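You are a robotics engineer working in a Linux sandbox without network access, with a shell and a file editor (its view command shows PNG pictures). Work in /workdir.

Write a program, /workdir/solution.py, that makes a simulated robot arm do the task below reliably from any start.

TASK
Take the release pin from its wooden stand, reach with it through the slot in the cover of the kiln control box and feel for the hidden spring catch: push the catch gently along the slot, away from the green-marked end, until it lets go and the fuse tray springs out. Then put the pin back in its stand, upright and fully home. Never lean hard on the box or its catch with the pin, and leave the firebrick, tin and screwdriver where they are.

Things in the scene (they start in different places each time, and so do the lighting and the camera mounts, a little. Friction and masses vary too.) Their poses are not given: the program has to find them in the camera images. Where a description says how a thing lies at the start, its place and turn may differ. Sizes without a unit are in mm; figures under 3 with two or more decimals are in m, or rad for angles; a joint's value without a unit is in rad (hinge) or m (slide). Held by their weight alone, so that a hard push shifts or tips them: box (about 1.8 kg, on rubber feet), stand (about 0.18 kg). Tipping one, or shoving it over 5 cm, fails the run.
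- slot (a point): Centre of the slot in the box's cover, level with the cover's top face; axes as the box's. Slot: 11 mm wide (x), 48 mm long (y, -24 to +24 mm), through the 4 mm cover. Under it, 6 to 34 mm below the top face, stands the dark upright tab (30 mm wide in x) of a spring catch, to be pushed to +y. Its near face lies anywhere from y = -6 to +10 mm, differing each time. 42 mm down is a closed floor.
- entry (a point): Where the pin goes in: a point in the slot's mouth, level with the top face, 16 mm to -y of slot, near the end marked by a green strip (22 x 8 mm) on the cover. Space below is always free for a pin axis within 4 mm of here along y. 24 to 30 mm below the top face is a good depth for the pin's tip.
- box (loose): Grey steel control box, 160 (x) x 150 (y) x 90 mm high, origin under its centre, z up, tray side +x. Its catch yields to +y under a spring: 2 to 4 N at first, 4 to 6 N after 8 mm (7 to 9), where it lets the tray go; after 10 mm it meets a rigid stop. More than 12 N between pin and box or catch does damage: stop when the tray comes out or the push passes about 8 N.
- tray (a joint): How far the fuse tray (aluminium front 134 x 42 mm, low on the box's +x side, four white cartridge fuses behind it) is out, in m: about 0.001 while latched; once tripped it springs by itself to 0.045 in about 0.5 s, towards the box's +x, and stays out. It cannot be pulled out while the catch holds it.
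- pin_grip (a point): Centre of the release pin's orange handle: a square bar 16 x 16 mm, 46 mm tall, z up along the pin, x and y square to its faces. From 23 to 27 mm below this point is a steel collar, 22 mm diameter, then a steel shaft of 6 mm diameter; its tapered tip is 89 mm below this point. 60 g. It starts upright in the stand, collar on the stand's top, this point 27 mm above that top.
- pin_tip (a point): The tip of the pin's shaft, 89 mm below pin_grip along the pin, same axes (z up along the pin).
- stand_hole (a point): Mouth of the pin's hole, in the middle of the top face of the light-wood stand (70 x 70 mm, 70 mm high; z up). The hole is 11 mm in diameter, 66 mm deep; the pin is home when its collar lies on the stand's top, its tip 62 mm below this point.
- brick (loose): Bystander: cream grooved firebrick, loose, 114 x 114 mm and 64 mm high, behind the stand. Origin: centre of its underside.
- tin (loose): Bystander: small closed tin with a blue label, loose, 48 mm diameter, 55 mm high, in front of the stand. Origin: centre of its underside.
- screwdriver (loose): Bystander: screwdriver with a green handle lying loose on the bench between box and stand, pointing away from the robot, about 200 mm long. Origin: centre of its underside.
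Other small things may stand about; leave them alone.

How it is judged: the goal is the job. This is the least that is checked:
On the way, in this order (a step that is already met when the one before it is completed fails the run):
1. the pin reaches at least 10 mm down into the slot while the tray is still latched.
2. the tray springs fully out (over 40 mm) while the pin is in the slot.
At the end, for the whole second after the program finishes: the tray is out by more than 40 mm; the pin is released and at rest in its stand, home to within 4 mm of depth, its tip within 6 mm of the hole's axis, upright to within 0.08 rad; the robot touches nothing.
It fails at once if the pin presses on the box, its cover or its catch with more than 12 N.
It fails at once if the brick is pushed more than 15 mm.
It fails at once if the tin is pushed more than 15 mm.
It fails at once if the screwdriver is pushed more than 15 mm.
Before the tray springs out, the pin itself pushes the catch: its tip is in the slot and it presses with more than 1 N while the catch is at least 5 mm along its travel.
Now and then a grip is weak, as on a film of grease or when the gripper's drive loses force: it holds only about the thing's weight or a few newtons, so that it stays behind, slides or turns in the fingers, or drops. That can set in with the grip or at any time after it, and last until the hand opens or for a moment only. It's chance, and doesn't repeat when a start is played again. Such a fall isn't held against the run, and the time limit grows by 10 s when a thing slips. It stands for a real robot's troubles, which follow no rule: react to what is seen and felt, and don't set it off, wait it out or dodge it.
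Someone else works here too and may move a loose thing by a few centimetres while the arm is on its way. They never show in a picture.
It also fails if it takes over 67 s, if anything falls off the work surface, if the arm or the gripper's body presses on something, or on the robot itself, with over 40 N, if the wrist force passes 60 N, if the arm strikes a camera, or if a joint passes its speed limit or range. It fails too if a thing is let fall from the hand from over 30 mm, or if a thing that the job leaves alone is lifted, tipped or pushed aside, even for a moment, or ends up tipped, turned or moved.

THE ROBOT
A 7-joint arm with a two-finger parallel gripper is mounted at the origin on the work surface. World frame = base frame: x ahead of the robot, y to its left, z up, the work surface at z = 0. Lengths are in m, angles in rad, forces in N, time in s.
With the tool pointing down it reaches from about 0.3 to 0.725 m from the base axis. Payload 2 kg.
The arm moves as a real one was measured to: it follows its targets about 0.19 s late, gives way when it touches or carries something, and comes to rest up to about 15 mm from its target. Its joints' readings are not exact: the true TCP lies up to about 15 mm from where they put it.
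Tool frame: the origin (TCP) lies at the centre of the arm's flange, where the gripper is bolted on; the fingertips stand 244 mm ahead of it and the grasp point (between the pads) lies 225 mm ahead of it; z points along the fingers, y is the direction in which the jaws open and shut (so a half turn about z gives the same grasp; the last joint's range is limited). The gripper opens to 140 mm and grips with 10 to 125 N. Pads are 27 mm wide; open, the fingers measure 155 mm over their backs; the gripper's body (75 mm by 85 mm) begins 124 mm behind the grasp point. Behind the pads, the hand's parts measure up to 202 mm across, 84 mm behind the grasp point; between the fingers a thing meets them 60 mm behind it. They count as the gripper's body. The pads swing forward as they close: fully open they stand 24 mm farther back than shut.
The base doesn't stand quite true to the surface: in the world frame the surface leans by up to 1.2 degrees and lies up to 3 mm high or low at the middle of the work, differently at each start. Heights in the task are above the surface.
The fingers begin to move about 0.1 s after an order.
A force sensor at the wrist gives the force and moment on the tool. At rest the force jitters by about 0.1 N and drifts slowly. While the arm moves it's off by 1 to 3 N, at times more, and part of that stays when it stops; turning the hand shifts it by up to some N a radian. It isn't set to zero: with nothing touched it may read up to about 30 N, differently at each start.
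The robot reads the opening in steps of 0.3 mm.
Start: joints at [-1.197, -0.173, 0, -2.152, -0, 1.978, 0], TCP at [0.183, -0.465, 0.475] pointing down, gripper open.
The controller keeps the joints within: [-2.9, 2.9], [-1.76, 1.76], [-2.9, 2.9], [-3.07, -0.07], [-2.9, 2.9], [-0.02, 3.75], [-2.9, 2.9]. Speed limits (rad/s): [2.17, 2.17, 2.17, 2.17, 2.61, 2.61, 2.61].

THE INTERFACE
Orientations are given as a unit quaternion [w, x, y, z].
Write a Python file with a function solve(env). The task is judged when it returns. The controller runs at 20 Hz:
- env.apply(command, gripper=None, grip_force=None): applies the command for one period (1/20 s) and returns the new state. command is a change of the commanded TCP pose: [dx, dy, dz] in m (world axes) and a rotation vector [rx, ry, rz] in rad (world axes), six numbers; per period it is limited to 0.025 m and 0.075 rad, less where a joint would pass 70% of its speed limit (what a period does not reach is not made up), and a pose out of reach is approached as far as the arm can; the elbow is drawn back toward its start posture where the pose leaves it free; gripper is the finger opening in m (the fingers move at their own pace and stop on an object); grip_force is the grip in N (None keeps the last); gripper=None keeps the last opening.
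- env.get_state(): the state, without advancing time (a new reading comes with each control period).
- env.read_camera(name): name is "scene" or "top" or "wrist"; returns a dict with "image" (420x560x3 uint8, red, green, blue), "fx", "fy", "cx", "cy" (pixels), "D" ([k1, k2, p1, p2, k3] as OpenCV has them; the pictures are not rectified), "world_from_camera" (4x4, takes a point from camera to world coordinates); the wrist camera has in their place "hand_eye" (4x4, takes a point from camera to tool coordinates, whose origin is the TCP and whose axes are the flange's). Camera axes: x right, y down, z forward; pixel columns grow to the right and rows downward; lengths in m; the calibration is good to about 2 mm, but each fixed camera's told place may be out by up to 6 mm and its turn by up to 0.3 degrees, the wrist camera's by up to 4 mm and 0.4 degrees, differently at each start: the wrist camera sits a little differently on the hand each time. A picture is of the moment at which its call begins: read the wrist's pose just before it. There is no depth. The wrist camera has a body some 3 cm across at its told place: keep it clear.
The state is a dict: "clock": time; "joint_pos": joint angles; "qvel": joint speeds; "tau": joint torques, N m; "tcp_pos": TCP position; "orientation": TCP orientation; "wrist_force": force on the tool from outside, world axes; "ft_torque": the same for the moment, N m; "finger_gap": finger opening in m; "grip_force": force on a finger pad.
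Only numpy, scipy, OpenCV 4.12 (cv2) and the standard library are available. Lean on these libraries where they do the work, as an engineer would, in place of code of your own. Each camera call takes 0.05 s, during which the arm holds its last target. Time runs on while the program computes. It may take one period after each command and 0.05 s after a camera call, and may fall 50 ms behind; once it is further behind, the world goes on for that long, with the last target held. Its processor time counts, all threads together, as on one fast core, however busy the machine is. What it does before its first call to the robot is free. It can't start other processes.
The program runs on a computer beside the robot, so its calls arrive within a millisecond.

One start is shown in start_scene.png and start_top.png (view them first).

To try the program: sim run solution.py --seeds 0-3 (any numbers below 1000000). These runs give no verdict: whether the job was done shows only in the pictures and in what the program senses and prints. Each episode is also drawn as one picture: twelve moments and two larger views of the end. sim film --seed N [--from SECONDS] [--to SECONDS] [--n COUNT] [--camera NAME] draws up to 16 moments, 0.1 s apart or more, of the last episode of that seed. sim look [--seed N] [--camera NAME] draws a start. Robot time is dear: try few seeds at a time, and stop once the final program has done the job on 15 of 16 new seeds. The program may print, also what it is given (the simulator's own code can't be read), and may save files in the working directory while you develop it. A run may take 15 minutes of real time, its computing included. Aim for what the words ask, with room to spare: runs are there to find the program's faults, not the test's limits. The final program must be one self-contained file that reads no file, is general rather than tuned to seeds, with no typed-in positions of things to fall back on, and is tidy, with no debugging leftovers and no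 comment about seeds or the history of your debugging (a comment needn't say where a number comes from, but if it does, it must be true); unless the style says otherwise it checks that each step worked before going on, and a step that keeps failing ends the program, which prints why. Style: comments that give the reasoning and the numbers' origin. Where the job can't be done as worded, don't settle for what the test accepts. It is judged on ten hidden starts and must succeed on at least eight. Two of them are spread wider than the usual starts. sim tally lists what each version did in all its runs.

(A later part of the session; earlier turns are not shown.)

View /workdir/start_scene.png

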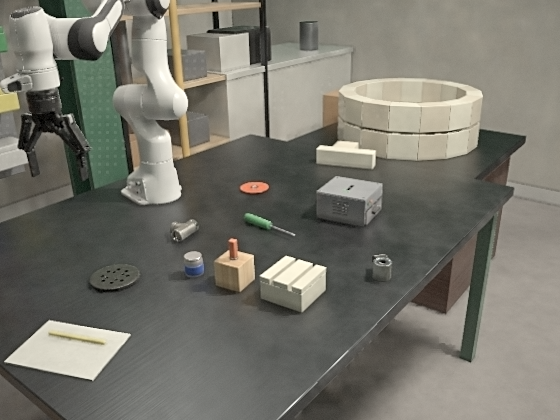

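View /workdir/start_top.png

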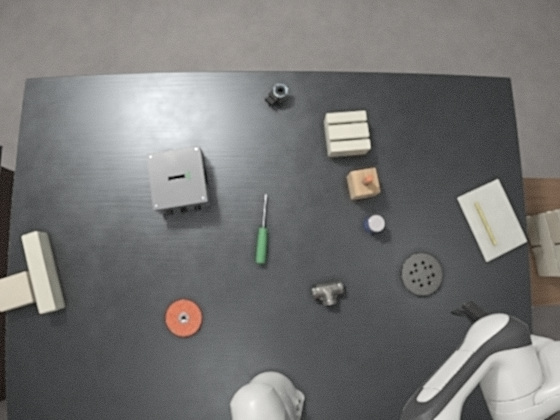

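```bash
cd /workdir; cat > solution.py <<'E'
"""Trip the kiln box's hidden catch with the release pin, then put the pin back.

The top camera only says roughly where to go. The arm's own readings may be 15 mm out while
slot and hole leave 2.5 mm of play, so everything fine is measured by the wrist camera, in
which target and pin are seen together and the arm's errors cancel. All moves near a thing
are guarded by force, and the pin is watched in the fingers because a grip can fail.
Lengths are in m, angles in rad, forces in N.
"""
from collections import deque

import cv2
import numpy as np
from scipy.ndimage import gaussian_filter1d
from scipy.optimize import least_squares
from scipy.spatial.transform import Rotation

cv2.setNumThreads(1)  # processor time is charged for all threads together

# Sizes from the task's description. The box's frame is kept at the slot's centre, the
# stand's at the hole's mouth and the pin's at the middle of its handle.
BOX_SIZE = (0.160, 0.150, 0.090)
SLOT_SIZE = (0.011, 0.048)
SLOT_FLOOR = 0.042
ENTRY_Y = -0.016
PUSH_DEPTH = 0.026       # within the advised 24 to 30 mm
STAND_SIZE = (0.070, 0.070, 0.070)
HOLE_RADIUS = 0.0055
HOME_DEPTH = 0.062
HANDLE_SIZE = (0.016, 0.016, 0.046)
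PIN_LENGTH = 0.089       # middle of the handle to the tip
GRASP_Z = 0.225
FINGERTIP_Z = 0.244
PERIOD = 0.05

# Gripping 6 mm above the handle's middle keeps the fingertips 10 mm off the collar, and
# lets the wrist camera see the tip past them.
GRIP_TO_TIP = PIN_LENGTH + 0.006
GRIP_FORCE = 80.0        # a 7 N push on the tip needs a little over 20 N at the pads
OPENING = 0.050          # 17 mm of room on each side of the handle
TOUCH_FORCE = 3.0        # above the reading's error in slow moves, a quarter of the 12 N limit
PUSH_LIMIT = 7.0         # over the 6 N at which the stiffest catch lets go; lag adds under 1 N
CARRY_HEIGHT = 0.040     # tip over the box's cover: clear even if the pin slides 30 mm
REACH = 0.73             # about the arm's reach with the tool down; caps the viewing poses

UP = np.array([0.0, 0.0, 1.0])
DOWN = np.diag([1.0, -1.0, -1.0])


class Failure(Exception):
    """A step keeps failing; the message says why."""


class PinLost(Exception):
    """The pin is not where it was thought to be."""


# ---------------------------------------------------------------------------- geometry

def pose(rot, pos):
    out = np.eye(4)
    out[:3, :3], out[:3, 3] = rot, pos
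    return out


def turn(rotvec):
    return cv2.Rodrigues(np.asarray(rotvec, float))[0]


def turn_between(rot_to, rot_from):
    return Rotation.from_matrix(rot_to @ rot_from.T).as_rotvec()


def place(frame, points):
    """Points given in a frame, in the coordinates around that frame."""
    return np.asarray(points, float) @ frame[:3, :3].T + frame[:3, 3]


def local(frame, points):
    """The inverse of place."""
    return (np.asarray(points, float) - frame[:3, 3]) @ frame[:3, :3]


def yaw_of(frame):
    return np.arctan2(frame[1, 0], frame[0, 0])


def upright(yaw, pos):
    return pose(turn(yaw * UP), pos)


def hand_over(frame):
    """The tool pointing down, its jaws along the frame's y."""
    return turn(yaw_of(frame) * UP) @ DOWN


def wrap(angle, period):
    return (angle + period / 2) % period - period / 2


def tool_pose(state):
    rot = Rotation.from_quat(state["orientation"], scalar_first=True).as_matrix()
    return pose(rot, state["tcp_pos"])


# ---------------------------------------------------------------------------- pictures

class View:
    """A picture with the geometry of the moment it was taken."""

    def __init__(self, shot, state):
        self.image = shot["image"].astype(np.float32)
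        self.K = np.array([[shot["fx"], 0, shot["cx"]], [0, shot["fy"], shot["cy"]], [0, 0, 1]])
        self.D = np.asarray(shot["D"], float)
        self.tool = tool_pose(state)
        self.gap = state["finger_gap"]
        self.on_wrist = "hand_eye" in shot
        self.camera = (self.tool @ shot["hand_eye"] if self.on_wrist
                       else np.asarray(shot["world_from_camera"]))
        self.eye = self.camera[:3, 3]

    def project(self, points):
        """Pixels of world points. Written out since cv2.projectPoints is slow on whole grids;
        these lenses have radial distortion only."""
        seen = local(self.camera, points)
        xy = seen[..., :2] / seen[..., 2:]
        r2 = np.minimum((xy ** 2).sum(-1, keepdims=True), 2.0)
        return xy * (1 + self.D[0] * r2 + self.D[1] * r2 ** 2) * np.diag(self.K)[:2] + self.K[:2, 2]

    def ray(self, pixel):
        """World direction of a pixel's line of sight."""
        xy = cv2.undistortPoints(np.array([[pixel]], float), self.K, self.D)[0, 0]
        return self.camera[:3, :3] @ np.r_[xy, 1]

    def in_tool(self, pixel, axis, value):
        """Where a pixel's line of sight meets the plane on which a tool coordinate has a value."""
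        eye, ray = local(self.tool, self.eye), self.ray(pixel) @ self.tool[:3, :3]
        return eye + ray * (value - eye[axis]) / ray[axis]

    def sample(self, pixels):
        return cv2.remap(self.image, pixels.astype(np.float32), None, cv2.INTER_LINEAR)

    def plan(self, centre, half, step):
        """The level plane through centre seen from straight above, and its cells' positions."""
        xs, ys = (np.arange(-h, h - step / 2, step) for h in half)
        grid = np.stack(np.broadcast_arrays(xs[None], ys[:, None], 0.0), -1) + centre
        return self.sample(self.project(grid)), grid

    def unhidden(self, points):
        """Which points are in the wrist picture and not behind the fingers or their links."""
        pixels = self.project(points)
        seen = ((pixels > 8) & (pixels < np.array(self.image.shape[1::-1]) - 8)).all(-1)
        eye = local(self.tool, self.eye)
        ray = local(self.tool, points) - eye
        ray /= ray[..., 2:]
        # Half a pad is 13.5 mm; the rest of these margins covers the camera's misplacement.
        tips, links = eye + ray * (FINGERTIP_Z - eye[2]), eye + ray * (0.17 - eye[2])
        behind_tips = (tips[..., 0] > -0.020) & (abs(tips[..., 1]) < self.gap / 2 + 0.05)
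        return seen & ~behind_tips & (links[..., 0] < -0.018)


def brightness(rgb):
    return rgb @ np.float32([0.299, 0.587, 0.114])


def light(rgb):
    """Brightness without the gamma, in which a blurred edge does not creep to the dark side."""
    return (brightness(rgb) / 255) ** 2.2


# Colours as ratios, so that shade changes them little; the 20 calms the noise in the dark.
def warmth(rgb):
    """About 0.27 on the stand's wood, near 0 on the bench."""
    return (rgb[..., 0] - rgb[..., 2]) / (rgb[..., 0] + 20)


def redness(rgb):
    """Over 0.2 on the orange handle, about 0.12 on wood."""
    return (rgb[..., 0] - rgb[..., 1]) / (rgb[..., 0] + 20)


def greenness(rgb):
    return (rgb[..., 1] - (rgb[..., 0] + rgb[..., 2]) / 2) / (rgb[..., 1] + 20)


def blobs(mask, grid, min_area):
    """Centre, length, width, direction and cells of each blob in a plan."""
    step = grid[0, 1, 0] - grid[0, 0, 0]
    contours, _ = cv2.findContours(mask.astype(np.uint8), cv2.RETR_EXTERNAL, cv2.CHAIN_APPROX_NONE)
    for contour in contours:
        if cv2.contourArea(contour) * step ** 2 >= min_area:
            (u, v), (w, h), angle = cv2.minAreaRect(contour)
            inside = cv2.drawContours(np.zeros(mask.shape, np.uint8), [contour], 0, 1, -1) > 0
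            yield (grid[0, 0] + [u * step, v * step, 0], (max(w, h) + 1) * step,
                   (min(w, h) + 1) * step, np.radians(angle + 90 * (h > w)), inside)


def kernel(size, step):
    return cv2.getStructuringElement(cv2.MORPH_ELLIPSE, (int(size / step) | 1,) * 2)


def spot_box(view, centre, half, step):
    """Rough pose of the box: a dark bar of the slot's size with a green strip at one end."""
    plan, grid = view.plan(centre, half, step)
    grey = brightness(plan)
    cover = cv2.morphologyEx(grey, cv2.MORPH_CLOSE, np.ones(kernel(0.022, step).shape))
    # Closing bridges the catch's tab, which may show as a paler band across the slot.
    dark = cv2.morphologyEx(np.uint8(grey < 0.6 * cover), cv2.MORPH_CLOSE, kernel(0.008, step))
    strip = np.stack(np.broadcast_arrays(np.linspace(-0.007, 0.007, 5),
                                         np.linspace(-0.002, 0.002, 3)[:, None], 0.0), -1)
    # The strip lies about 32 mm from the slot's centre; the other four places are bare cover.
    places = ((0, -0.032), (0, 0.032), (-0.025, -0.032), (0.025, -0.032), (0, -0.05))
    best, best_green = None, 0.025
    for middle, length, width, angle, _ in blobs(dark, grid, 1.5e-4):
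        if not (0.038 < length < 0.060 and width < 0.020):
            continue
        for yaw in (angle - np.pi / 2, angle + np.pi / 2):
            box = upright(yaw, middle)
            colours = np.array([view.sample(view.project(place(box, strip + [x, y, 0]))).mean((0, 1))
                                for x, y in places])
            green = greenness(colours[0]) - greenness(colours[1:]).max()
            if green > best_green and np.median(brightness(colours[1:])) > 0.7 * brightness(colours[0]):
                best, best_green = box, green
    return best


def spot_stand(view, centre, half, step):
    """Rough pose of the stand: the blob nearest to it in size, hue and warmth."""
    plan, grid = view.plan(centre, half, step)
    plan = cv2.GaussianBlur(plan, (0, 0), 1.0)
    hue, warm = cv2.cvtColor(plan, cv2.COLOR_RGB2HSV)[..., 0], warmth(plan)
    mask = np.uint8((warm > 0.15) & (hue < 42) & (plan[..., 0] > 60))
    mask = cv2.morphologyEx(mask, cv2.MORPH_OPEN, kernel(0.012, step))
    best, best_miss = None, 3.0
    for middle, length, width, angle, inside in blobs(mask, grid, 0.002):
        # The blob is a little larger than the top face, as a side usually shows too.
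        found = np.array([length, width, np.median(hue[inside]), np.median(warm[inside])])
        miss = np.linalg.norm((found - [0.078, 0.072, 29, 0.27]) / [0.012, 0.010, 6, 0.08])
        if miss < best_miss:
            best, best_miss = upright(wrap(angle, np.pi / 2), middle), miss
    return best


# Edges are pairs of points, running anticlockwise seen from above, so the outside is to the right.
def ring(corners):
    return list(zip(corners, np.roll(corners, -1, axis=0)))


def rectangle(size):
    return ring(np.array([[1, -1, 0], [1, 1, 0], [-1, 1, 0], [-1, -1, 0]]) * [size[0], size[1], 0] / 2)


def circle(radius):
    angles = np.linspace(0, 2 * np.pi, 24, endpoint=False)
    return ring(radius * np.c_[np.cos(angles), np.sin(angles), 0 * angles])


def beyond(edge, eye):
    """How far the eye is outside the upright face under an edge; if positive, the face shows."""
    a, b = edge
    return np.cross(b - a, UP) @ (eye - a) / np.linalg.norm(b - a)


def edge_points(edges, spacing):
    """Points along edges, clear of the corners, with the edges' directions."""
    points, along = [], []
    for a, b in edges:
        length = np.linalg.norm(b - a)
        count = max(1, int(length / spacing))
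        points.append(a + np.linspace(0.1, 0.9, 2 * count + 1)[1::2, None] * (b - a))
        along.append(np.tile((b - a) / length, (count, 1)))
    return np.vstack(points), np.vstack(along)


def find_edges(view, points, along, channel, sign, reach):
    """The steepest step within reach pixels across each edge point. sign is 1 if the channel is
    higher inside, -1 if lower, 0 if unknown. Returns pixels, normals, and which are distinct."""
    pixels = view.project(points)
    tangent = view.project(points + 1e-3 * along) - pixels
    tangent /= np.linalg.norm(tangent, axis=1, keepdims=True)
    normal = np.c_[-tangent[:, 1], tangent[:, 0]]
    offsets = np.arange(-reach - 1, reach + 1.01, 0.25)
    scan = pixels[:, None] + offsets[:, None] * normal[:, None]
    profile = channel(sum(view.sample(scan + k * tangent[:, None]) for k in (-1, 0, 1)) / 3)
    slope = gaussian_filter1d(profile, 2.5, order=1, mode="nearest")
    slope = -sign * slope if sign else abs(slope)
    shift, strength = offsets[slope.argmax(1)], slope.max(1)
    distinct = (abs(shift) <= reach) & (strength > 0.15 * np.percentile(strength, 75))
    return pixels + shift[:, None] * normal, normal, distinct


# How far a fit may stray in x, y, z and about x, y, z. Things rest on the bench, so they
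# hardly tilt; and once a height is measured it holds even if the thing is moved.
RESTING = np.array([0.02, 0.02, 0.01, 0.005, 0.005, 0.3])
HEIGHT_KNOWN = np.array([0.02, 0.02, 0.0001, 0.005, 0.005, 0.3])


def fit_pose(view, guess, passes, slack, spacing=0.003):
    """Refine a pose until model edges lie on the picture's. Each pass is a list of (edges,
    channel, sign) and a reach in pixels. Returns the pose and the share of points that fit."""
    def moved(x):
        return pose(turn(x[3:]) @ guess[:3, :3], guess[:3, 3] + x[:3])

    def misses(x):
        return ((view.project(place(moved(x), points)) - found) * normal).sum(1)

    def residuals(x):
        # A Cauchy loss on the edges only: shadows and grain give outliers, the prior does not.
        miss = misses(x) / (0.2 * reach)
        return np.r_[np.sign(miss) * np.sqrt(np.log1p(miss ** 2)), x / slack]

    x = np.zeros(6)
    for groups, reach in passes:
        frame, matches, total = moved(x), [], 0
        for edges, channel, sign in groups:
            points, along = edge_points(edges, spacing)
            seen = view.unhidden(place(frame, points))
            if seen.any():
                found, normal, good = find_edges(view, place(frame, points[seen]),
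                                                 along[seen] @ frame[:3, :3].T, channel, sign, reach)
                matches.append((points[seen][good], found[good], normal[good]))
                total += seen.sum()
        if total < 6:
            return guess, 0.0
        points, found, normal = (np.vstack(part) for part in zip(*matches))
        x = least_squares(residuals, x, x_scale=slack, max_nfev=12, ftol=1e-3).x
    return upright(yaw_of(moved(x)), moved(x)[:3, 3]), (abs(misses(x)) < 0.8).sum() / total


def fit_box(view, guess, slack):
    """The slot places the box sideways; the cover's rim, being large, gives distance and turn."""
    slot, rim = (rectangle(SLOT_SIZE), light, -1), (rectangle(BOX_SIZE), light, 0)
    passes = [([slot], 4), ([slot, rim], 6), ([slot, rim], 2.5), ([slot, rim], 1.5)]
    return fit_pose(view, guess, passes, slack, spacing=0.004)


def far_rims(view, stand):
    """The stand's top edges that border directly on the bench. An edge over a side that shows
    is not used: depending on the light, either its top or its bottom is the stronger step."""
    eye = local(stand, view.eye)
    return [edge for edge in rectangle(STAND_SIZE) if beyond(edge, eye) < -0.004]


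def fit_stand(view, guess, slack):
    """First the whole wood-coloured outline, then the crisp edges of the top face."""
    eye, drop = local(guess, view.eye), STAND_SIZE[2] * UP
    outline = [(a - drop, b - drop) if beyond((a, b), eye) > 0 else (a, b)
               for a, b in rectangle(STAND_SIZE)]
    rough, _ = fit_pose(view, guess, [([(outline, warmth, 1)], reach) for reach in (9, 4)], slack)
    rims = [(far_rims(view, rough), light, 1)]
    return fit_pose(view, rough, [(rims, 3), (rims, 1.5)], slack * [0.2, 0.2, 1, 1, 1, 1])


def fit_hole(view, stand):
    """Close up, with the far edge behind the fingers, the empty hole places the stand."""
    groups = [(circle(HOLE_RADIUS), light, -1)]
    rough, share = fit_pose(view, stand, [(groups, 4), (groups, 2)], HEIGHT_KNOWN * [1, 1, 1, 1, 1, 0.01])
    fine, rim_share = fit_pose(view, rough, [(groups + [(far_rims(view, rough), light, 1)], 2)], HEIGHT_KNOWN)
    return fine, min(share + 0.2, rim_share)


def fit_handle(view, stand):
    """The handle of the pin standing in the stand, or None: its square top is tried at every
    turn and at up to 4 mm from the hole's axis, scored by the steps along all four sides."""
    step = 0.0005
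    top = place(stand, (PIN_LENGTH - HOME_DEPTH + HANDLE_SIZE[2] / 2) * UP)
    plan, _ = view.plan(top, (0.02, 0.02), step)
    red = redness(plan)
    slopes = [np.gradient(cv2.GaussianBlur(layer, (0, 0), 1.2))
              for layer in (np.log(brightness(plan) + 20), red)]
    rim, along = edge_points(rectangle(HANDLE_SIZE), 0.002)
    shifts = np.stack(np.meshgrid(*[np.arange(-8, 9)] * 2), -1).reshape(-1, 1, 2)
    trials = []
    for yaw in np.radians(np.arange(-45, 45, 3)):
        rot = turn(yaw * UP)
        cells = np.float32((rim @ rot.T)[:, :2] / step + len(plan) / 2 + shifts)
        out = np.cross(along, UP) @ rot.T
        shade, colour = ((cv2.remap(dx, cells, None, cv2.INTER_LINEAR) * out[:, 0]
                          + cv2.remap(dy, cells, None, cv2.INTER_LINEAR) * out[:, 1])
                         .reshape(len(shifts), 4, -1).mean(2) for dy, dx in slopes)
        score = np.sqrt(abs(shade) + 3 * np.maximum(-colour, 0)).sum(1)
        trials.append((score.max(), yaw, *shifts[score.argmax(), 0]))
    _, yaw, du, dv = max(trials)
    u, v = du + len(plan) // 2, dv + len(plan) // 2
    # Nearly all of the square must be redder than the wood around it.
    if np.percentile(red[v - 10:v + 10, u - 10:u + 10], 20) < max(np.median(red) + 0.04, 0.17):
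        return None
    return upright(yaw, top + [du * step, dv * step, 0])


def held_handle_edge(view):
    """Pixel of the far top edge of the handle between the fingers, or None. The top face is the
    one that is always orange (the sides mirror their surroundings). The edge climbs about half
    a pixel for each mm that the pin slides down."""
    ends = view.project(place(view.tool, [[-0.002, 0.0015, 0.245], [0.020, 0.0015, 0.190]]))
    column, (first, last) = int(round(ends[:, 0].mean())), ends[:, 1].astype(int)
    band = view.image[:, column - 3:column + 4].mean(1)
    red = redness(band)
    rows = np.arange(first, last)
    inside = np.array([red[row - 9:row - 1].mean() for row in rows])
    drop = inside - [red[row + 2:row + 6].mean() for row in rows]
    best = drop.argmax()
    if drop[best] < 0.06 or inside[best] < 0.17:
        return None
    # Colour is blurred over a few pixels, so brightness has a say in the exact place.
    fine = rows[best] + np.arange(-6, 6, 0.1)
    shade, colour = (gaussian_filter1d(np.interp(fine, np.arange(len(band)), layer), 6, order=1)
                     for layer in (brightness(band), band[:, 0] - band[:, 1]))
    score = np.where(abs(fine - rows[best]) < 3.5, abs(shade) - 2 * colour, -np.inf)
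    return np.array([column, fine[score.argmax()]])


def tip_over_slot(view, box):
    """Pixel of the pin's tip as it hovers over the entry, or None. The black slot is the only
    backdrop against which the steel always shows."""
    step = 0.00025
    # Inside the slot's rim and short of the nearest place where the catch's tab may stand.
    xs, ys = np.arange(-0.004, 0.0041, step), np.arange(-0.0225, -0.008, step)
    pixels = view.project(place(box, np.stack(np.broadcast_arrays(xs[:, None], ys[None], 0.0), -1)))
    grey = brightness(view.sample(pixels))
    dark, lit = np.percentile(grey, [20, 96])
    mask = grey > dark + min(40, (lit - dark) / 2)
    rows = np.flatnonzero(mask.sum(1) >= 6)
    if lit - dark < 25 or not len(rows) or not 0 < rows[0] < len(xs) - 5:
        return None
    column = int(round(np.nonzero(mask[rows[0]:rows[0] + 10])[1].mean()))
    # The outline of the tapered end stands about 1.5 pixels beyond the tip's centre.
    return pixels[rows[0], column] + [0, 1.5]


def tray_change(before, after, box):
    """Area that changed between two scene pictures where the tray comes out, as a share of the
    drawn-out tray's top. The region is widened because box is in the arm's readings."""
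    def outline(xs, ys, zs):
        corners = np.stack(np.meshgrid(xs, ys, zs), -1).reshape(-1, 3)
        return cv2.convexHull(np.int32(after.project(place(box, corners))))

    region = np.zeros(after.image.shape[:2], np.uint8)
    cv2.fillConvexPoly(region, outline((0.07, 0.16), (-0.085, 0.085), (-0.09, -0.035)), 1)
    old, new = (cv2.GaussianBlur(brightness(view.image), (0, 0), 0.8)[region > 0] + 20
                for view in (before, after))
    ratio = np.log(new / old)
    changed = abs(ratio - np.median(ratio)) > 0.25  # the median takes out a change of exposure
    return changed.sum() / cv2.contourArea(outline((0.08, 0.125), (-0.067, 0.067), (-0.045,)))


# ---------------------------------------------------------------------------- the arm

# Modified Denavit-Hartenberg table (a, d, twist in degrees) of the Franka arm; it reproduces
# the reported TCP from the reported joints.
DH = [(0, 0.333, 0), (0, 0, -90), (0, 0.316, 90), (0.0825, 0, 90),
      (-0.0825, 0.384, -90), (0, 0, 90), (0.088, 0.107, 90)]


def jacobian(joints):
    frame, origins, axes = np.eye(4), [], []
    for (a, d, twist), angle in zip(DH, joints):
        frame = frame @ pose(turn([np.radians(twist), 0, 0]), [a, 0, 0]) @ upright(angle, d * UP)
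        origins.append(frame[:3, 3])
        axes.append(frame[:3, 2])
    return np.vstack([np.cross(axes, origins[-1] - np.array(origins)).T, np.transpose(axes)])


class Arm:
    """Steers one point fixed to the tool (the grasp point or the pin's tip) to about 1 mm.

    Left alone the arm stops several mm short, where its soft springs no longer overcome the
    joints' friction. So the command leads by the stretch that this friction takes up, and a
    PI loop removes the rest.
    """

    # Stiffness and friction agree with the joint torques logged in slow test moves. Friction is
    # set a little low so as not to overshoot, and far lower for joints 1 and 3, which the
    # elbow's drift keeps sliding anyway.
    JOINT_STIFFNESS = np.diag([40.0, 30, 50, 25, 35, 25, 10])
    TOOL_STIFFNESS = np.diag([400.0, 400, 400, 15, 15, 15])
    FRICTION = np.array([0.15, 0.95, 0.15, 0.75, 0.35, 0.6, 0.25])
    GAIN_P = np.repeat([0.25, 0.15], 3)  # low, because of the 0.19 s lag
    GAIN_I = np.repeat([2.5, 0.4], 3)
    LAG = 4                              # that lag in periods
    MOMENT_ORIGIN = 0.107                # force and moment agree about a point this far behind the TCP

    def __init__(self, env):
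        self.env = env
        self.state = env.get_state()
        self.command = self.tool
        self.wanted = deque([self.tool] * (2 * self.LAG + 1), maxlen=2 * self.LAG + 1)
        self.point = GRASP_Z * UP
        self.integral = np.zeros(6)
        self.loads = deque([np.r_[self.state["wrist_force"], self.state["ft_torque"]]], maxlen=6)
        self.tare()

    @property
    def tool(self):
        return tool_pose(self.state)

    @property
    def at(self):
        """Where the steered point is."""
        return place(self.tool, self.point)

    @property
    def aim(self):
        """Where it is meant to be."""
        return place(self.wanted[-1], self.point)

    @property
    def force(self):
        """Force on the steered point. Across the tool it is taken from the moment, which over
        this long lever is several times quieter than the force reading."""
        load = np.mean(list(self.loads)[-2:], axis=0) - self.zero
        lever = self.tool[:3, :3] @ (self.point + self.MOMENT_ORIGIN * UP)
        return (np.cross(load[3:], lever) + lever * (lever @ load[:3])) / (lever @ lever)

    def tare(self):
        self.zero = np.mean(self.loads, axis=0)

    def look(self, camera="wrist"):
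        self.state = self.env.get_state()
        return View(self.env.read_camera(camera), self.state)

    def step(self, pos=None, rot=None, **grip):
        """One period, with the point wanted at pos and the tool turned as rot."""
        pos = self.aim if pos is None else pos
        rot = self.wanted[-1][:3, :3] if rot is None else rot
        self.wanted.append(pose(rot, pos - rot @ self.point))
        tool, due = self.tool, self.wanted[-1 - self.LAG]
        error = np.r_[place(due, self.point) - self.at, turn_between(due[:3, :3], tool[:3, :3])]
        # Integrate only under 40 mm/s, and capped, so that it cannot wind up fast in contact.
        if np.linalg.norm(pos - place(self.wanted[0], self.point)) < 0.04 * 2 * self.LAG * PERIOD:
            cap = np.repeat([0.003, 0.02], 3)
            self.integral += PERIOD * self.GAIN_I * np.clip(error, -cap, cap)
        trim = self.GAIN_P * error + self.integral

        # Which way each joint has to go; the point's position matters more than the tool's turn.
        J = jacobian(self.state["joint_pos"])
        spin = 0.4 * turn_between(rot, tool[:3, :3])
        way = np.linalg.pinv(J) @ np.r_[pos - self.at - np.cross(spin, tool[:3, :3] @ self.point), spin]
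        stiffness = self.JOINT_STIFFNESS + J.T @ self.TOOL_STIFFNESS @ J
        lead = J @ np.linalg.solve(stiffness, self.FRICTION * np.tanh(way / 0.002))

        rot = turn(trim[3:]) @ rot
        shift = pos + trim[:3] - rot @ self.point + lead[:3] - self.command[:3, 3]
        swing = turn_between(turn(lead[3:]) @ rot, self.command[:3, :3])
        # Stay within the controller's limits per period, so that self.command stays true.
        shift *= min(1, 0.024 / (np.linalg.norm(shift) + 1e-9))
        swing *= min(1, 0.07 / (np.linalg.norm(swing) + 1e-9))
        self.command = pose(turn(swing) @ self.command[:3, :3], self.command[:3, 3] + shift)
        self.state = self.env.apply(np.r_[shift, swing], **grip)
        self.loads.append(np.r_[self.state["wrist_force"], self.state["ft_torque"]])

    def wait(self, seconds, **grip):
        for _ in range(round(seconds / PERIOD)):
            self.step(**grip)

    def halt(self):
        """Want no more than where the point is now."""
        rot = self.wanted[-1][:3, :3]
        self.wanted.extend([pose(rot, self.at - rot @ self.point)] * self.wanted.maxlen)

    def follow(self, pos, rot, shares, stop):
        """Go through the given shares of the straight way; False if stop() ended it early."""
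        start, start_rot = self.aim, self.wanted[-1][:3, :3]
        swing = np.zeros(3) if rot is None else turn_between(rot, start_rot)
        for share in shares:
            self.step(start + share * (pos - start), turn(share * swing) @ start_rot)
            if stop and stop():
                self.halt()
                return False
        return True

    def move(self, pos, rot=None, speed=0.28, stop=None):
        """An eased move at a mean speed; short ones are slowed to about 0.7 m/s^2."""
        angle = 0 if rot is None else np.linalg.norm(turn_between(rot, self.wanted[-1][:3, :3]))
        distance = np.linalg.norm(pos - self.aim)
        seconds = max(distance / speed, angle / 0.65, 3 * np.sqrt(min(distance, 0.1)), PERIOD)
        u = np.linspace(0, 1, int(np.ceil(seconds / PERIOD)) + 1)[1:]
        return self.follow(pos, rot, u * u * (3 - 2 * u), stop)

    def creep(self, pos, speed, stop):
        """A slow move at an even speed, for where a touch is expected."""
        count = max(1, int(np.ceil(np.linalg.norm(pos - self.aim) / speed / PERIOD)))
        return self.follow(pos, None, np.linspace(0, 1, count + 1)[1:], stop)

    def settle(self, seconds=1.2):
        """Wait, at most so long, until the point stays within 1 mm sideways and 2 mm in height."""
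        calm = 0
        for _ in range(round(seconds / PERIOD)):
            self.step()
            miss = self.aim - self.at
            calm = calm + 1 if np.linalg.norm(miss[:2]) < 0.001 and abs(miss[2]) < 0.002 else 0
            if calm == 3:
                break


# ---------------------------------------------------------------------------- the job

class Job:
    def __init__(self, env):
        self.arm = Arm(env)
        self.box = self.stand = None
        self.stand_slack = RESTING
        self.tray_out = False
        self.pushes = 0
        self.handle_top = None   # the held handle's far top edge, in tool coordinates
        self.doubtful = False    # the grip has been weak or has slid since it was taken

    def say(self, text):
        print(f"{self.arm.state['clock']:5.1f} s  {text}")

    def run(self):
        self.find_things()
        for _ in range(4):
            try:
                if not self.tray_out:
                    self.take_pin()
                    self.trip_catch()
                    self.return_pin()
                self.check_pin_home()
                break
            except PinLost as lost:
                self.say(f"pin lost: {lost}")
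                self.recover_pin()
        else:
            raise Failure("the pin was lost again and again")
        if not self.tray_out:
            raise Failure("the catch was pushed, but the tray was not seen to come out")
        self.say("done: the tray is out and the pin is back in its stand")

    # ---- finding things

    def find_things(self):
        """Search all that the arm can reach, in the top camera."""
        for _ in range(5):
            view = self.arm.look("top")
            self.box, self.stand = (spot(view, [0.52, 0, size[2]], (0.3, 0.52), 0.002)
                                    for spot, size in ((spot_box, BOX_SIZE), (spot_stand, STAND_SIZE)))
            if self.box is not None and self.stand is not None:
                return
        raise Failure(f"the top camera does not show the {'box' if self.box is None else 'stand'}")

    def survey(self, name, guess, height, spot, fit, slack):
        """Find a thing afresh (it may have been moved) with the hand past it, which puts the
        camera over it and the fingers out of the way. Returns its pose and the picture."""
        arm = self.arm
        for rise in (0, 0, 0.04, 0.08, 0.04):
            over = place(guess, [0.045, 0, height + rise])
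            over[:2] *= min(1, REACH / np.linalg.norm(over[:2]))
            if over[2] - arm.aim[2] > 0.025:
                arm.move(np.r_[arm.aim[:2], over[2]])
            arm.move(over, hand_over(guess))
            arm.wait(0.3)
            view = arm.look()
            rough = spot(view, guess[:3, 3], (0.13, 0.13), 0.001)
            if rough is None:
                continue
            found, share = fit(view, rough, slack)
            # From far off the planned viewpoint, edges may be hidden or seen edge-on.
            off = local(guess, found[:3, 3])
            if share > 0.7 and off[0] < 0.02 and abs(off[1]) < 0.03:
                return found, view
            guess = upright(yaw_of(found if share > 0.7 else rough), np.r_[rough[:2, 3], guess[2, 3]])
        raise Failure(f"the wrist camera cannot make out the {name}")

    def survey_stand(self, height):
        self.stand, view = self.survey("stand", self.stand, height, spot_stand, fit_stand, self.stand_slack)
        self.stand_slack = HEIGHT_KNOWN
        return view

    # ---- minding the grip

    def blocked(self, limit=TOUCH_FORCE):
        return np.linalg.norm(self.arm.force) > limit

    def weak(self):
        return self.arm.state["grip_force"] < GRIP_FORCE / 2

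    def close_hand(self, tip):
        """Grip the pin whose tip is at this world point, and note how it sits in the fingers."""
        arm = self.arm
        arm.wait(0.5, gripper=0.0, grip_force=GRIP_FORCE)
        view = arm.look()
        edge = held_handle_edge(view)
        if edge is None or view.gap < 0.008:
            raise PinLost("the fingers closed on nothing")
        arm.point = local(view.tool, tip)
        self.handle_top = view.in_tool(edge, 2, arm.point[2] - PIN_LENGTH - HANDLE_SIZE[2] / 2)
        self.doubtful = self.weak()

    def open_hand(self, opening=OPENING):
        self.arm.point = GRASP_Z * UP
        self.arm.wait(0.4, gripper=opening)

    def check_grip(self, view=None):
        """See whether the pin is still held, and follow it if it has slid along the fingers."""
        view = view or self.arm.look()
        edge = held_handle_edge(view)
        if view.gap < 0.008 or (edge is None and self.weak()):
            raise PinLost("it has left the fingers")
        slide = 0 if edge is None else view.in_tool(edge, 0, self.handle_top[0])[2] - self.handle_top[2]
        slid = abs(slide) > 0.004  # two pixels; less may be the picture's noise
        if slid:
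            self.say(f"the pin has slid {slide * 1000:+.0f} mm in the fingers")
            self.handle_top = self.handle_top + slide * UP
            self.arm.point = self.arm.point + slide * UP
        if self.weak() and not self.doubtful:
            self.say(f"the grip has fallen to {self.arm.state['grip_force']:.1f} N")
        self.doubtful |= slid or self.weak()

    def draw_out(self, frame, stages):
        """Lift the pin in stages while slot or hole would still catch it; False if the grip fails."""
        for height in stages:
            self.arm.move(np.r_[self.arm.aim[:2], frame[2, 3] + height], speed=0.08, stop=self.weak)
            self.check_grip()
            if self.doubtful:
                return False
        return True

    # ---- taking the pin

    def take_pin(self):
        arm = self.arm
        grip_height = GRIP_TO_TIP - HOME_DEPTH
        for _ in range(5):
            self.open_hand() if arm.state["finger_gap"] < OPENING - 0.005 else arm.step(gripper=OPENING)
            handle = fit_handle(self.survey_stand(0.105), self.stand)
            if handle is None:
                raise PinLost("it is not in the stand")
            # Look again with the fingertips just over the handle, and once they are around it.
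            arm.move(place(self.stand, 0.082 * UP), hand_over(handle))
            arm.wait(0.2)
            handle = fit_handle(arm.look(), self.stand)
            if handle is None:
                continue
            arm.tare()
            if not arm.move(np.r_[handle[:2, 3], self.stand[2, 3] + grip_height], speed=0.05,
                            stop=lambda: self.blocked(2 * TOUCH_FORCE)):
                continue
            arm.settle(0.5)
            if fit_handle(arm.look(), self.stand) is None:
                continue
            self.close_hand(place(self.stand, -HOME_DEPTH * UP))
            if not self.doubtful and self.draw_out(self.stand, (-0.040, -0.012)):
                self.say("pin taken")
                return
            self.say("the grip is not sound: setting the pin down to grip it again")
            self.seat_pin()
        raise Failure("no sound grip on the pin")

    # ---- the catch

    def trip_catch(self):
        arm = self.arm
        # The arm's reading of height is off alike at box and stand.
        self.box[2, 3] = self.stand[2, 3] + BOX_SIZE[2] - STAND_SIZE[2]
        self.enter_slot()
        latched = None
        for _ in range(4):
            self.check_grip()
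            if self.doubtful:
                self.regrip_in_slot()
            latched = latched or arm.look("scene")
            sound = self.push_catch()
            # Back at the entry the arm's shadow is as it was, so only the tray can have changed.
            change = tray_change(latched, arm.look("scene"), self.box)
            self.tray_out = change > 0.25
            self.say(f"tray {'is out' if self.tray_out else 'has not moved'} (change {change:.2f})")
            self.pushes += sound
            if self.tray_out or self.pushes == 2:
                break
        self.leave_slot()

    def hover_over_slot(self):
        """Hold the tip 6 mm over the entry and measure box and tip in one picture. False if the
        box is not where it was."""
        arm = self.arm
        if not arm.move(place(self.box, [0, ENTRY_Y, 0.006]), hand_over(self.box), speed=0.06,
                        stop=lambda: self.blocked(4.5)):
            return False
        arm.settle(0.6)
        view = arm.look()
        self.check_grip(view)
        box, share = fit_box(view, self.box, RESTING)
        if share < 0.75 or np.linalg.norm(box[:3, 3] - self.box[:3, 3]) > 0.006:
            return False
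        self.box = box
        tip = tip_over_slot(view, box)
        print('   tip', tip, view.project(place(view.tool, arm.point)), share)
        if tip is not None:
            arm.point = view.in_tool(tip, 2, arm.point[2])
        return True

    def enter_slot(self):
        arm = self.arm
        # Should the tip meet the cover though all looked right, try to either side.
        sides = iter((0, 0, 0.004, -0.004, 0.008, -0.008))
        for _ in range(7):
            self.box, view = self.survey("box", self.box, CARRY_HEIGHT, spot_box, fit_box, RESTING)
            self.check_grip(view)
            arm.tare()
            if not self.hover_over_slot():
                self.say("the box has moved: looking again")
                continue
            side = next(sides, 0)
            arm.move(place(self.box, [side, ENTRY_Y, 0.005]))
            arm.settle()
            arm.tare()
            # At 14 mm/s a tip that meets the cover is stopped at about 5 N.
            if (arm.creep(place(self.box, [side, ENTRY_Y, -0.006]), 0.014, self.blocked)
                    and arm.creep(place(self.box, [side, ENTRY_Y, -PUSH_DEPTH]), 0.025, self.blocked)):
                arm.wait(0.25)
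                self.check_grip()
                if local(self.box, arm.at)[2] < -0.018:
                    self.say("pin in the slot")
                    return
            self.say("the pin did not go into the slot")
        raise Failure("the pin does not go into the slot")

    def regrip_in_slot(self):
        """Stand the pin on the floor under the slot, open just enough to let go while the pads
        still keep it from toppling, and grip it again at the proper height."""
        arm = self.arm
        self.say("gripping the pin again in the slot")
        for _ in range(3):
            floor = np.r_[arm.aim[:2], self.box[2, 3] - SLOT_FLOOR]
            arm.tare()
            arm.creep(floor, 0.02, self.blocked)
            arm.wait(0.2)
            tool_height = floor[2] + GRIP_TO_TIP + GRASP_Z
            arm.wait(0.3, gripper=0.026)
            arm.move(arm.aim + (tool_height - arm.wanted[-1][2, 3]) * UP)
            arm.settle(0.4)
            self.close_hand(floor)
            if not self.doubtful and self.draw_out(self.box, (-PUSH_DEPTH,)):
                arm.settle(0.4)
                return
        raise Failure("no sound grip on the pin in the slot")

    def push_catch(self):
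        """Push along the slot until the tray moves or the force limit is met, then go back to
        the entry. False if the push was broken off for a failing grip."""
        arm = self.arm
        across, along = self.box[:3, 0], self.box[:3, 1]
        start, unloaded = arm.aim, arm.integral.copy()
        arm.tare()
        recent, push, peak = None, 0.0, 0.0
        # The farthest catch is at its stop with the pin's axis at y = 17 mm; the slot ends at 21.
        for count in range(240):
            if push > PUSH_LIMIT or self.weak() or local(self.box, arm.at)[1] > 0.023:
                break
            speed = 0.012 if peak < 1.0 else 0.005  # the catch starts to yield at 2 N or more
            # Give way to the slot's sides, so that rubbing is not taken for the catch.
            side = arm.force @ across
            give = 0.002 * (side - np.clip(side, -0.8, 0.8))
            arm.step(arm.aim + (speed * along + give * across) * PERIOD)
            push = -arm.force @ along
            peak = max(peak, push)
            if push > 3.0 and count % 4 == 0:  # it lets go at 4 N or more
                earlier, recent = recent, arm.look("scene")
                if earlier and tray_change(earlier, recent, self.box) > 0.2 and not self.pushes:
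                    break
        sound = not self.weak()
        self.say(f"pushed with up to {peak:.1f} N")
        arm.halt()
        arm.wait(0.2)
        arm.integral = unloaded
        # This takes over a second: time enough for the tray's 0.5 s.
        arm.move(arm.aim + along * (along @ (start - arm.aim) + 0.002), speed=0.03)
        arm.wait(0.3)
        return sound

    def leave_slot(self):
        for _ in range(3):
            self.check_grip()
            if self.doubtful:
                self.regrip_in_slot()
            if self.draw_out(self.box, (-0.012,)):
                break
        # The push may have shifted the pin in the fingers: measure its tip once more.
        self.arm.move(self.arm.aim + 0.012 * UP)
        self.hover_over_slot()

    # ---- putting the pin back

    def return_pin(self):
        arm = self.arm
        arm.move(np.r_[arm.aim[:2], self.box[2, 3] + CARRY_HEIGHT])
        height = CARRY_HEIGHT + BOX_SIZE[2] - STAND_SIZE[2]
        self.check_grip(self.survey_stand(height))
        # The tapered tip finds the hole from 4 mm off, so after a miss try a ring 6 mm around.
        sides = [(0, 0), (0, 0)] + [(0.006 * np.cos(a), 0.006 * np.sin(a))
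                                    for a in np.radians([0, 180, 60, 240, 120, 300])]
        sides += [(0.012, 0), (-0.012, 0)]
        for side in sides:
            arm.tare()
            arm.move(place(self.stand, 0.014 * UP), hand_over(self.stand), speed=0.07,
                     stop=lambda: self.blocked(6))
            arm.settle(0.4)
            view = arm.look()
            self.check_grip(view)
            stand, share = fit_hole(view, self.stand)
            print('   hole', stand[:3, 3] - self.stand[:3, 3], share)
            if share < 0.6:
                self.say("the stand has moved: looking again")
                self.check_grip(self.survey_stand(height))
                continue
            self.stand = stand
            arm.move(place(stand, [*side, 0.006]))
            arm.settle()
            arm.tare()
            if arm.creep(place(stand, [*side, -0.008]), 0.018, self.blocked) and self.seat_pin():
                return
            self.say("the pin did not go into the hole")
            arm.move(np.r_[arm.aim[:2], stand[2, 3] + 0.010])
            arm.wait(0.2)
        raise Failure("the pin does not go into the stand")

    def seat_pin(self):
        """Lower the pin, its tip in the hole, until the collar rests on the stand, and let go.
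        False, with the pin still held, if it stops well short."""
        arm = self.arm
        home = np.r_[arm.aim[:2], self.stand[2, 3] - HOME_DEPTH]
        if arm.aim[2] < home[2] + 0.008 or arm.creep(home + 0.008 * UP, 0.045, lambda: self.blocked(5)):
            arm.creep(home - 0.004 * UP, 0.015, self.blocked)
        arm.halt()
        self.check_grip()
        short = arm.at[2] - home[2]
        print('   seat', short)
        # From this little way up the pin drops home by itself.
        if short > 0.020:
            return False
        self.open_hand()
        arm.move(np.r_[arm.aim[:2], self.stand[2, 3] + 0.085])
        return True

    def check_pin_home(self):
        if fit_handle(self.survey_stand(0.105), self.stand) is None:
            raise PinLost("it is not in the stand")

    def recover_pin(self):
        self.open_hand()
        self.arm.move(self.arm.aim + 0.06 * UP)
        self.arm.wait(0.5)
        for name in ("wrist", "top", "scene"):
            self.arm.look(name)
        if fit_handle(self.survey_stand(0.105), self.stand) is None:
            raise Failure("pin dropped")


def solve(env):
    job = Job(env)
    try:
        job.run()
    except Failure as failure:
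        job.say(f"gave up: {failure}")
E
cat > dev/t6.py <<'E'
import sys;sys.path.insert(0,'/workdir')
from solution import *
import pickle,time
np.set_printoptions(precision=1,suppress=True,linewidth=220)
for l in range(1,8):
    P=pickle.load(open(f'/workdir/dev/logs/{l}.pkl','rb'))['pics']
    top=View(*P[0][1:]);st=spot_stand(top,[.52,0,.07],(.3,.52),.002);bx=spot_box(top,[.52,0,.09],(.3,.52),.002)
    W=[View(c,s) for n,c,s in P if n=='wrist'];print('== log',l)
    st,q=fit_stand(W[0],spot_stand(W[0],st[:3,3],(.13,.13),.001),RESTING);print(st[:3,3]*1e3,q)
    print('handle',[None if h is None else (round(np.degrees(yaw_of(h))),(h[:2,3]-st[:2,3])*1e3) for h in [fit_handle(v,st) for v in W[:3]+W[-1:]+W[5:6]]])
    print('edge',np.array([(lambda e:np.nan if e is None else e[1])(held_handle_edge(v)) for v in W[3:]]))
    for v in W[5:]:
        if v.gap>.03: continue
        tip=place(v.tool,[0,0,.32]);d=local(st,tip)
        if np.linalg.norm(d[:2])<.04 and d[2]>.008:
            if d[2]>.03:
                g=spot_stand(v,st[:3,3],(.13,.13),.001)
                if g is None: print(' nospot');continue
                f,q=fit_stand(v,g,HEIGHT_KNOWN)
            else: f,q=fit_hole(v,st)
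            print('  st',d[2].round(3),(f[:3,3]-st[:3,3])*1e3,round(q,2))
        if np.linalg.norm(local(bx,tip)[:2])<.07:
            g=spot_box(v,bx[:3,3],(.13,.13),.001) if local(bx,tip)[2]>.03 else bx
            if g is None: print('no box');continue
            f,q=fit_box(v,g,RESTING)
            if q>.7: bx=f
            h=local(bx,tip)[2]
            if h>0:print('  bx',round(h,3),f[:3,3]*1e3,round(q,2),tip_over_slot(v,bx) if h<.02 else '')
    S=[View(c,s) for n,c,s in P if n=='scene'][1:]
    if S: print('tray',[round(tray_change(a,b,bx),2) for a,b in zip(S,S[1:])],round(tray_change(S[0],S[-1],bx),2))
E
python3 dev/t6.py | sed 's/np.float64//g;s/array//g'
```

```text
== log 1
[683.4 214.   73.7] 1.0
handle [(-12, ([3. , 0.5])), (-9, ([2., 0.])), (-12, ([0.5, 1.5])), (-3, ([ 4. , -1.5])), None]
edge [259.8 264.5 260.6 260.3 260.2 260.2 260.2 260.2 260.2 260.4 260.2 268.    nan]
 nospot
  bx 0.04 [ 571.  -140.7   93.6] 1.0 
  bx 0.011 [ 570.4 -140.2   93. ] 1.0 [253.4 214.1]
  bx 0.011 [ 570.5 -140.    93.1] 1.0 [253.7 214.1]
 nospot
  st 0.013 [ 2.8 -1.6  0. ] 0.95
tray [(0.0), (0.0), (0.0), (0.0), (0.0), (0.0), (2.25), (0.12), (0.0), (0.0), (0.0)] 2.36
== log 2
[ 472.  -258.1   69.5] 1.0
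handle [(-21, ([-0.5,  1.5])), (-18, ([-1.5,  1. ])), (-18, ([-2. ,  3.5])), (-18, ([ 1. , -0.5])), None]
edge [261.2 261.6 261.1 260.9 260.9 261.1 261.2 261.1 261.3   nan]
 nospot
  bx 0.032 [589.5 263.4  95.1] 1.0 
  bx 0.011 [594.2 257.6  95.3] 0.64 None
  bx 0.01 [594.1 257.3  95.3] 0.61 None
 nospot
  st 0.016 [-0.8  0.3  0. ] 0.97
== log 3
[ 497.7 -200.3   77. ] 1.0
handle [(-18, ([2.5, 1. ])), (-18, ([1. , 1.5])), (-18, ([1., 4.])), (-12, ([ 2.5, -1. ])), None]
edge [262.1 265.2 262.5 261.8 261.8 261.8 261.8 261.8 261.7 261.9 261.1 262.6   nan]
 nospot
  bx 0.041 [618.3 120.6  93.2] 1.0 
  bx 0.011 [617.5 121.3  92.8] 1.0 [256.8 213.9]
  bx 0.011 [617.5 121.1  92.9] 1.0 [255.7 214.4]
 nospot
  st 0.013 [ 0.2 -0.6  0. ] 0.98
tray [(0.0), (0.0), (0.0), (0.0), (0.0), (0.0), (1.03), (0.81), (0.0), (0.0), (0.0), (0.0)] 1.56
== log 4
[566.3 146.3  74.6] 0.6666666666666666
handle [(-9, ([ 0. , -0.5])), (-15, ([-0.5,  1. ])), (-15, ([-1.5,  2. ])), (-27, ([ 1., -1.])), None]
edge [257.6 257.7 257.8 257.4 257.8 257.8 257.8 257.8 257.8 257.9 260.7 257.6   nan]
  st 0.051 [ 3.2 -1.9  0. ] 1.0
  bx 0.042 [540.8 -79.9  92.1] 1.0 
  bx 0.011 [540.5 -78.6  91.8] 1.0 [255.7 214.3]
  bx 0.011 [540.5 -78.5  92. ] 1.0 [255.7 214.4]
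  st 0.048 [ 3.4 -1.9  0. ] 1.0
  st 0.033 [ 3.1 -1.5  0. ] 1.0
tray [(0.0), (0.0), (0.0), (0.0), (0.0), (0.0), (0.0), (1.82), (0.9), (0.0), (0.0), (0.0), (0.0)] 2.1
== log 5
[489.6 258.2  75.4] 1.0
handle [(-18, ([-0.5,  0. ])), (-18, ([-1.5,  0. ])), (-21, ([-3. ,  1.5])), (-15, ([ 1. , -1.5])), None]
edge [261.1 261.  261.3 261.2 261.1 261.1 261.  261.1 261.1 261.  261.3 261.1 231.6]
 nospot
  bx 0.047 [ 507.5 -223.2   88.2] 1.0 
  bx 0.011 [ 507.3 -222.2   87.8] 1.0 [257.1 214.5]
  bx 0.011 [ 507.5 -222.2   87.7] 1.0 [257.5 214.7]
 nospot
  st 0.015 [-0.7  0.5  0. ] 0.88
tray [(0.0), (0.0), (0.0), (0.0), (0.0), (0.0), (2.7), (0.47), (0.02), (0.01), (0.0), (0.0)] 2.91
== log 6
[ 591.1 -169.6   79.5] 0.782608695652174
handle [(-24, ([0.5, 1. ])), (-24, ([0. , 1.5])), (-27, ([-0.5,  3.5])), (-33, ([ 4., -4.])), None]
edge [260.7 260.7 260.5 261.5 261.5 261.4 260.4 260.5 260.5 260.6 260.7]
 nospot
  bx 0.039 [558.9 276.2  99.6] 1.0 
  bx 0.01 [558.2 276.7  99.3] 1.0 [256.4 212.5]
  bx 0.01 [558.  277.   99.5] 1.0 [253.3 213.1]
 nospot
  st 0.013 [-1.2 -1.   0. ] 0.89
tray [(0.0), (0.0), (0.0), (0.0), (0.0), (0.0), (0.0), (0.0), (0.0), (0.0), (0.0), (0.0), (1.59), (0.0), (0.0), (0.0)] 1.57
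== log 7
[587.5 207.9  81. ] 1.0
handle [(3, ([-2.5,  0.5])), (12, ([-2.5,  0. ])), (3, ([-1.5,  1.5])), (21, ([-0.5, -1. ])), None]
edge [257.2   nan 258.5 257.2 257.2 257.1 257.1 257.1 257.1 257.4 258.3 257.4   nan]
 nospot
  bx 0.048 [ 416.4 -254.8   91.6] 1.0 
  bx 0.011 [ 416.  -253.7   91. ] 1.0 [255.2 213.1]
  bx 0.011 [ 415.8 -253.6   91.2] 1.0 [255.1 213.1]
 nospot
  st 0.014 [ 1.9 -0.2  0. ] 0.95
tray [(0.0), (0.0), (0.0), (0.0), (0.0), (0.0), (0.0), (2.22), (0.09), (0.0), (0.0), (0.0)] 2.28
```

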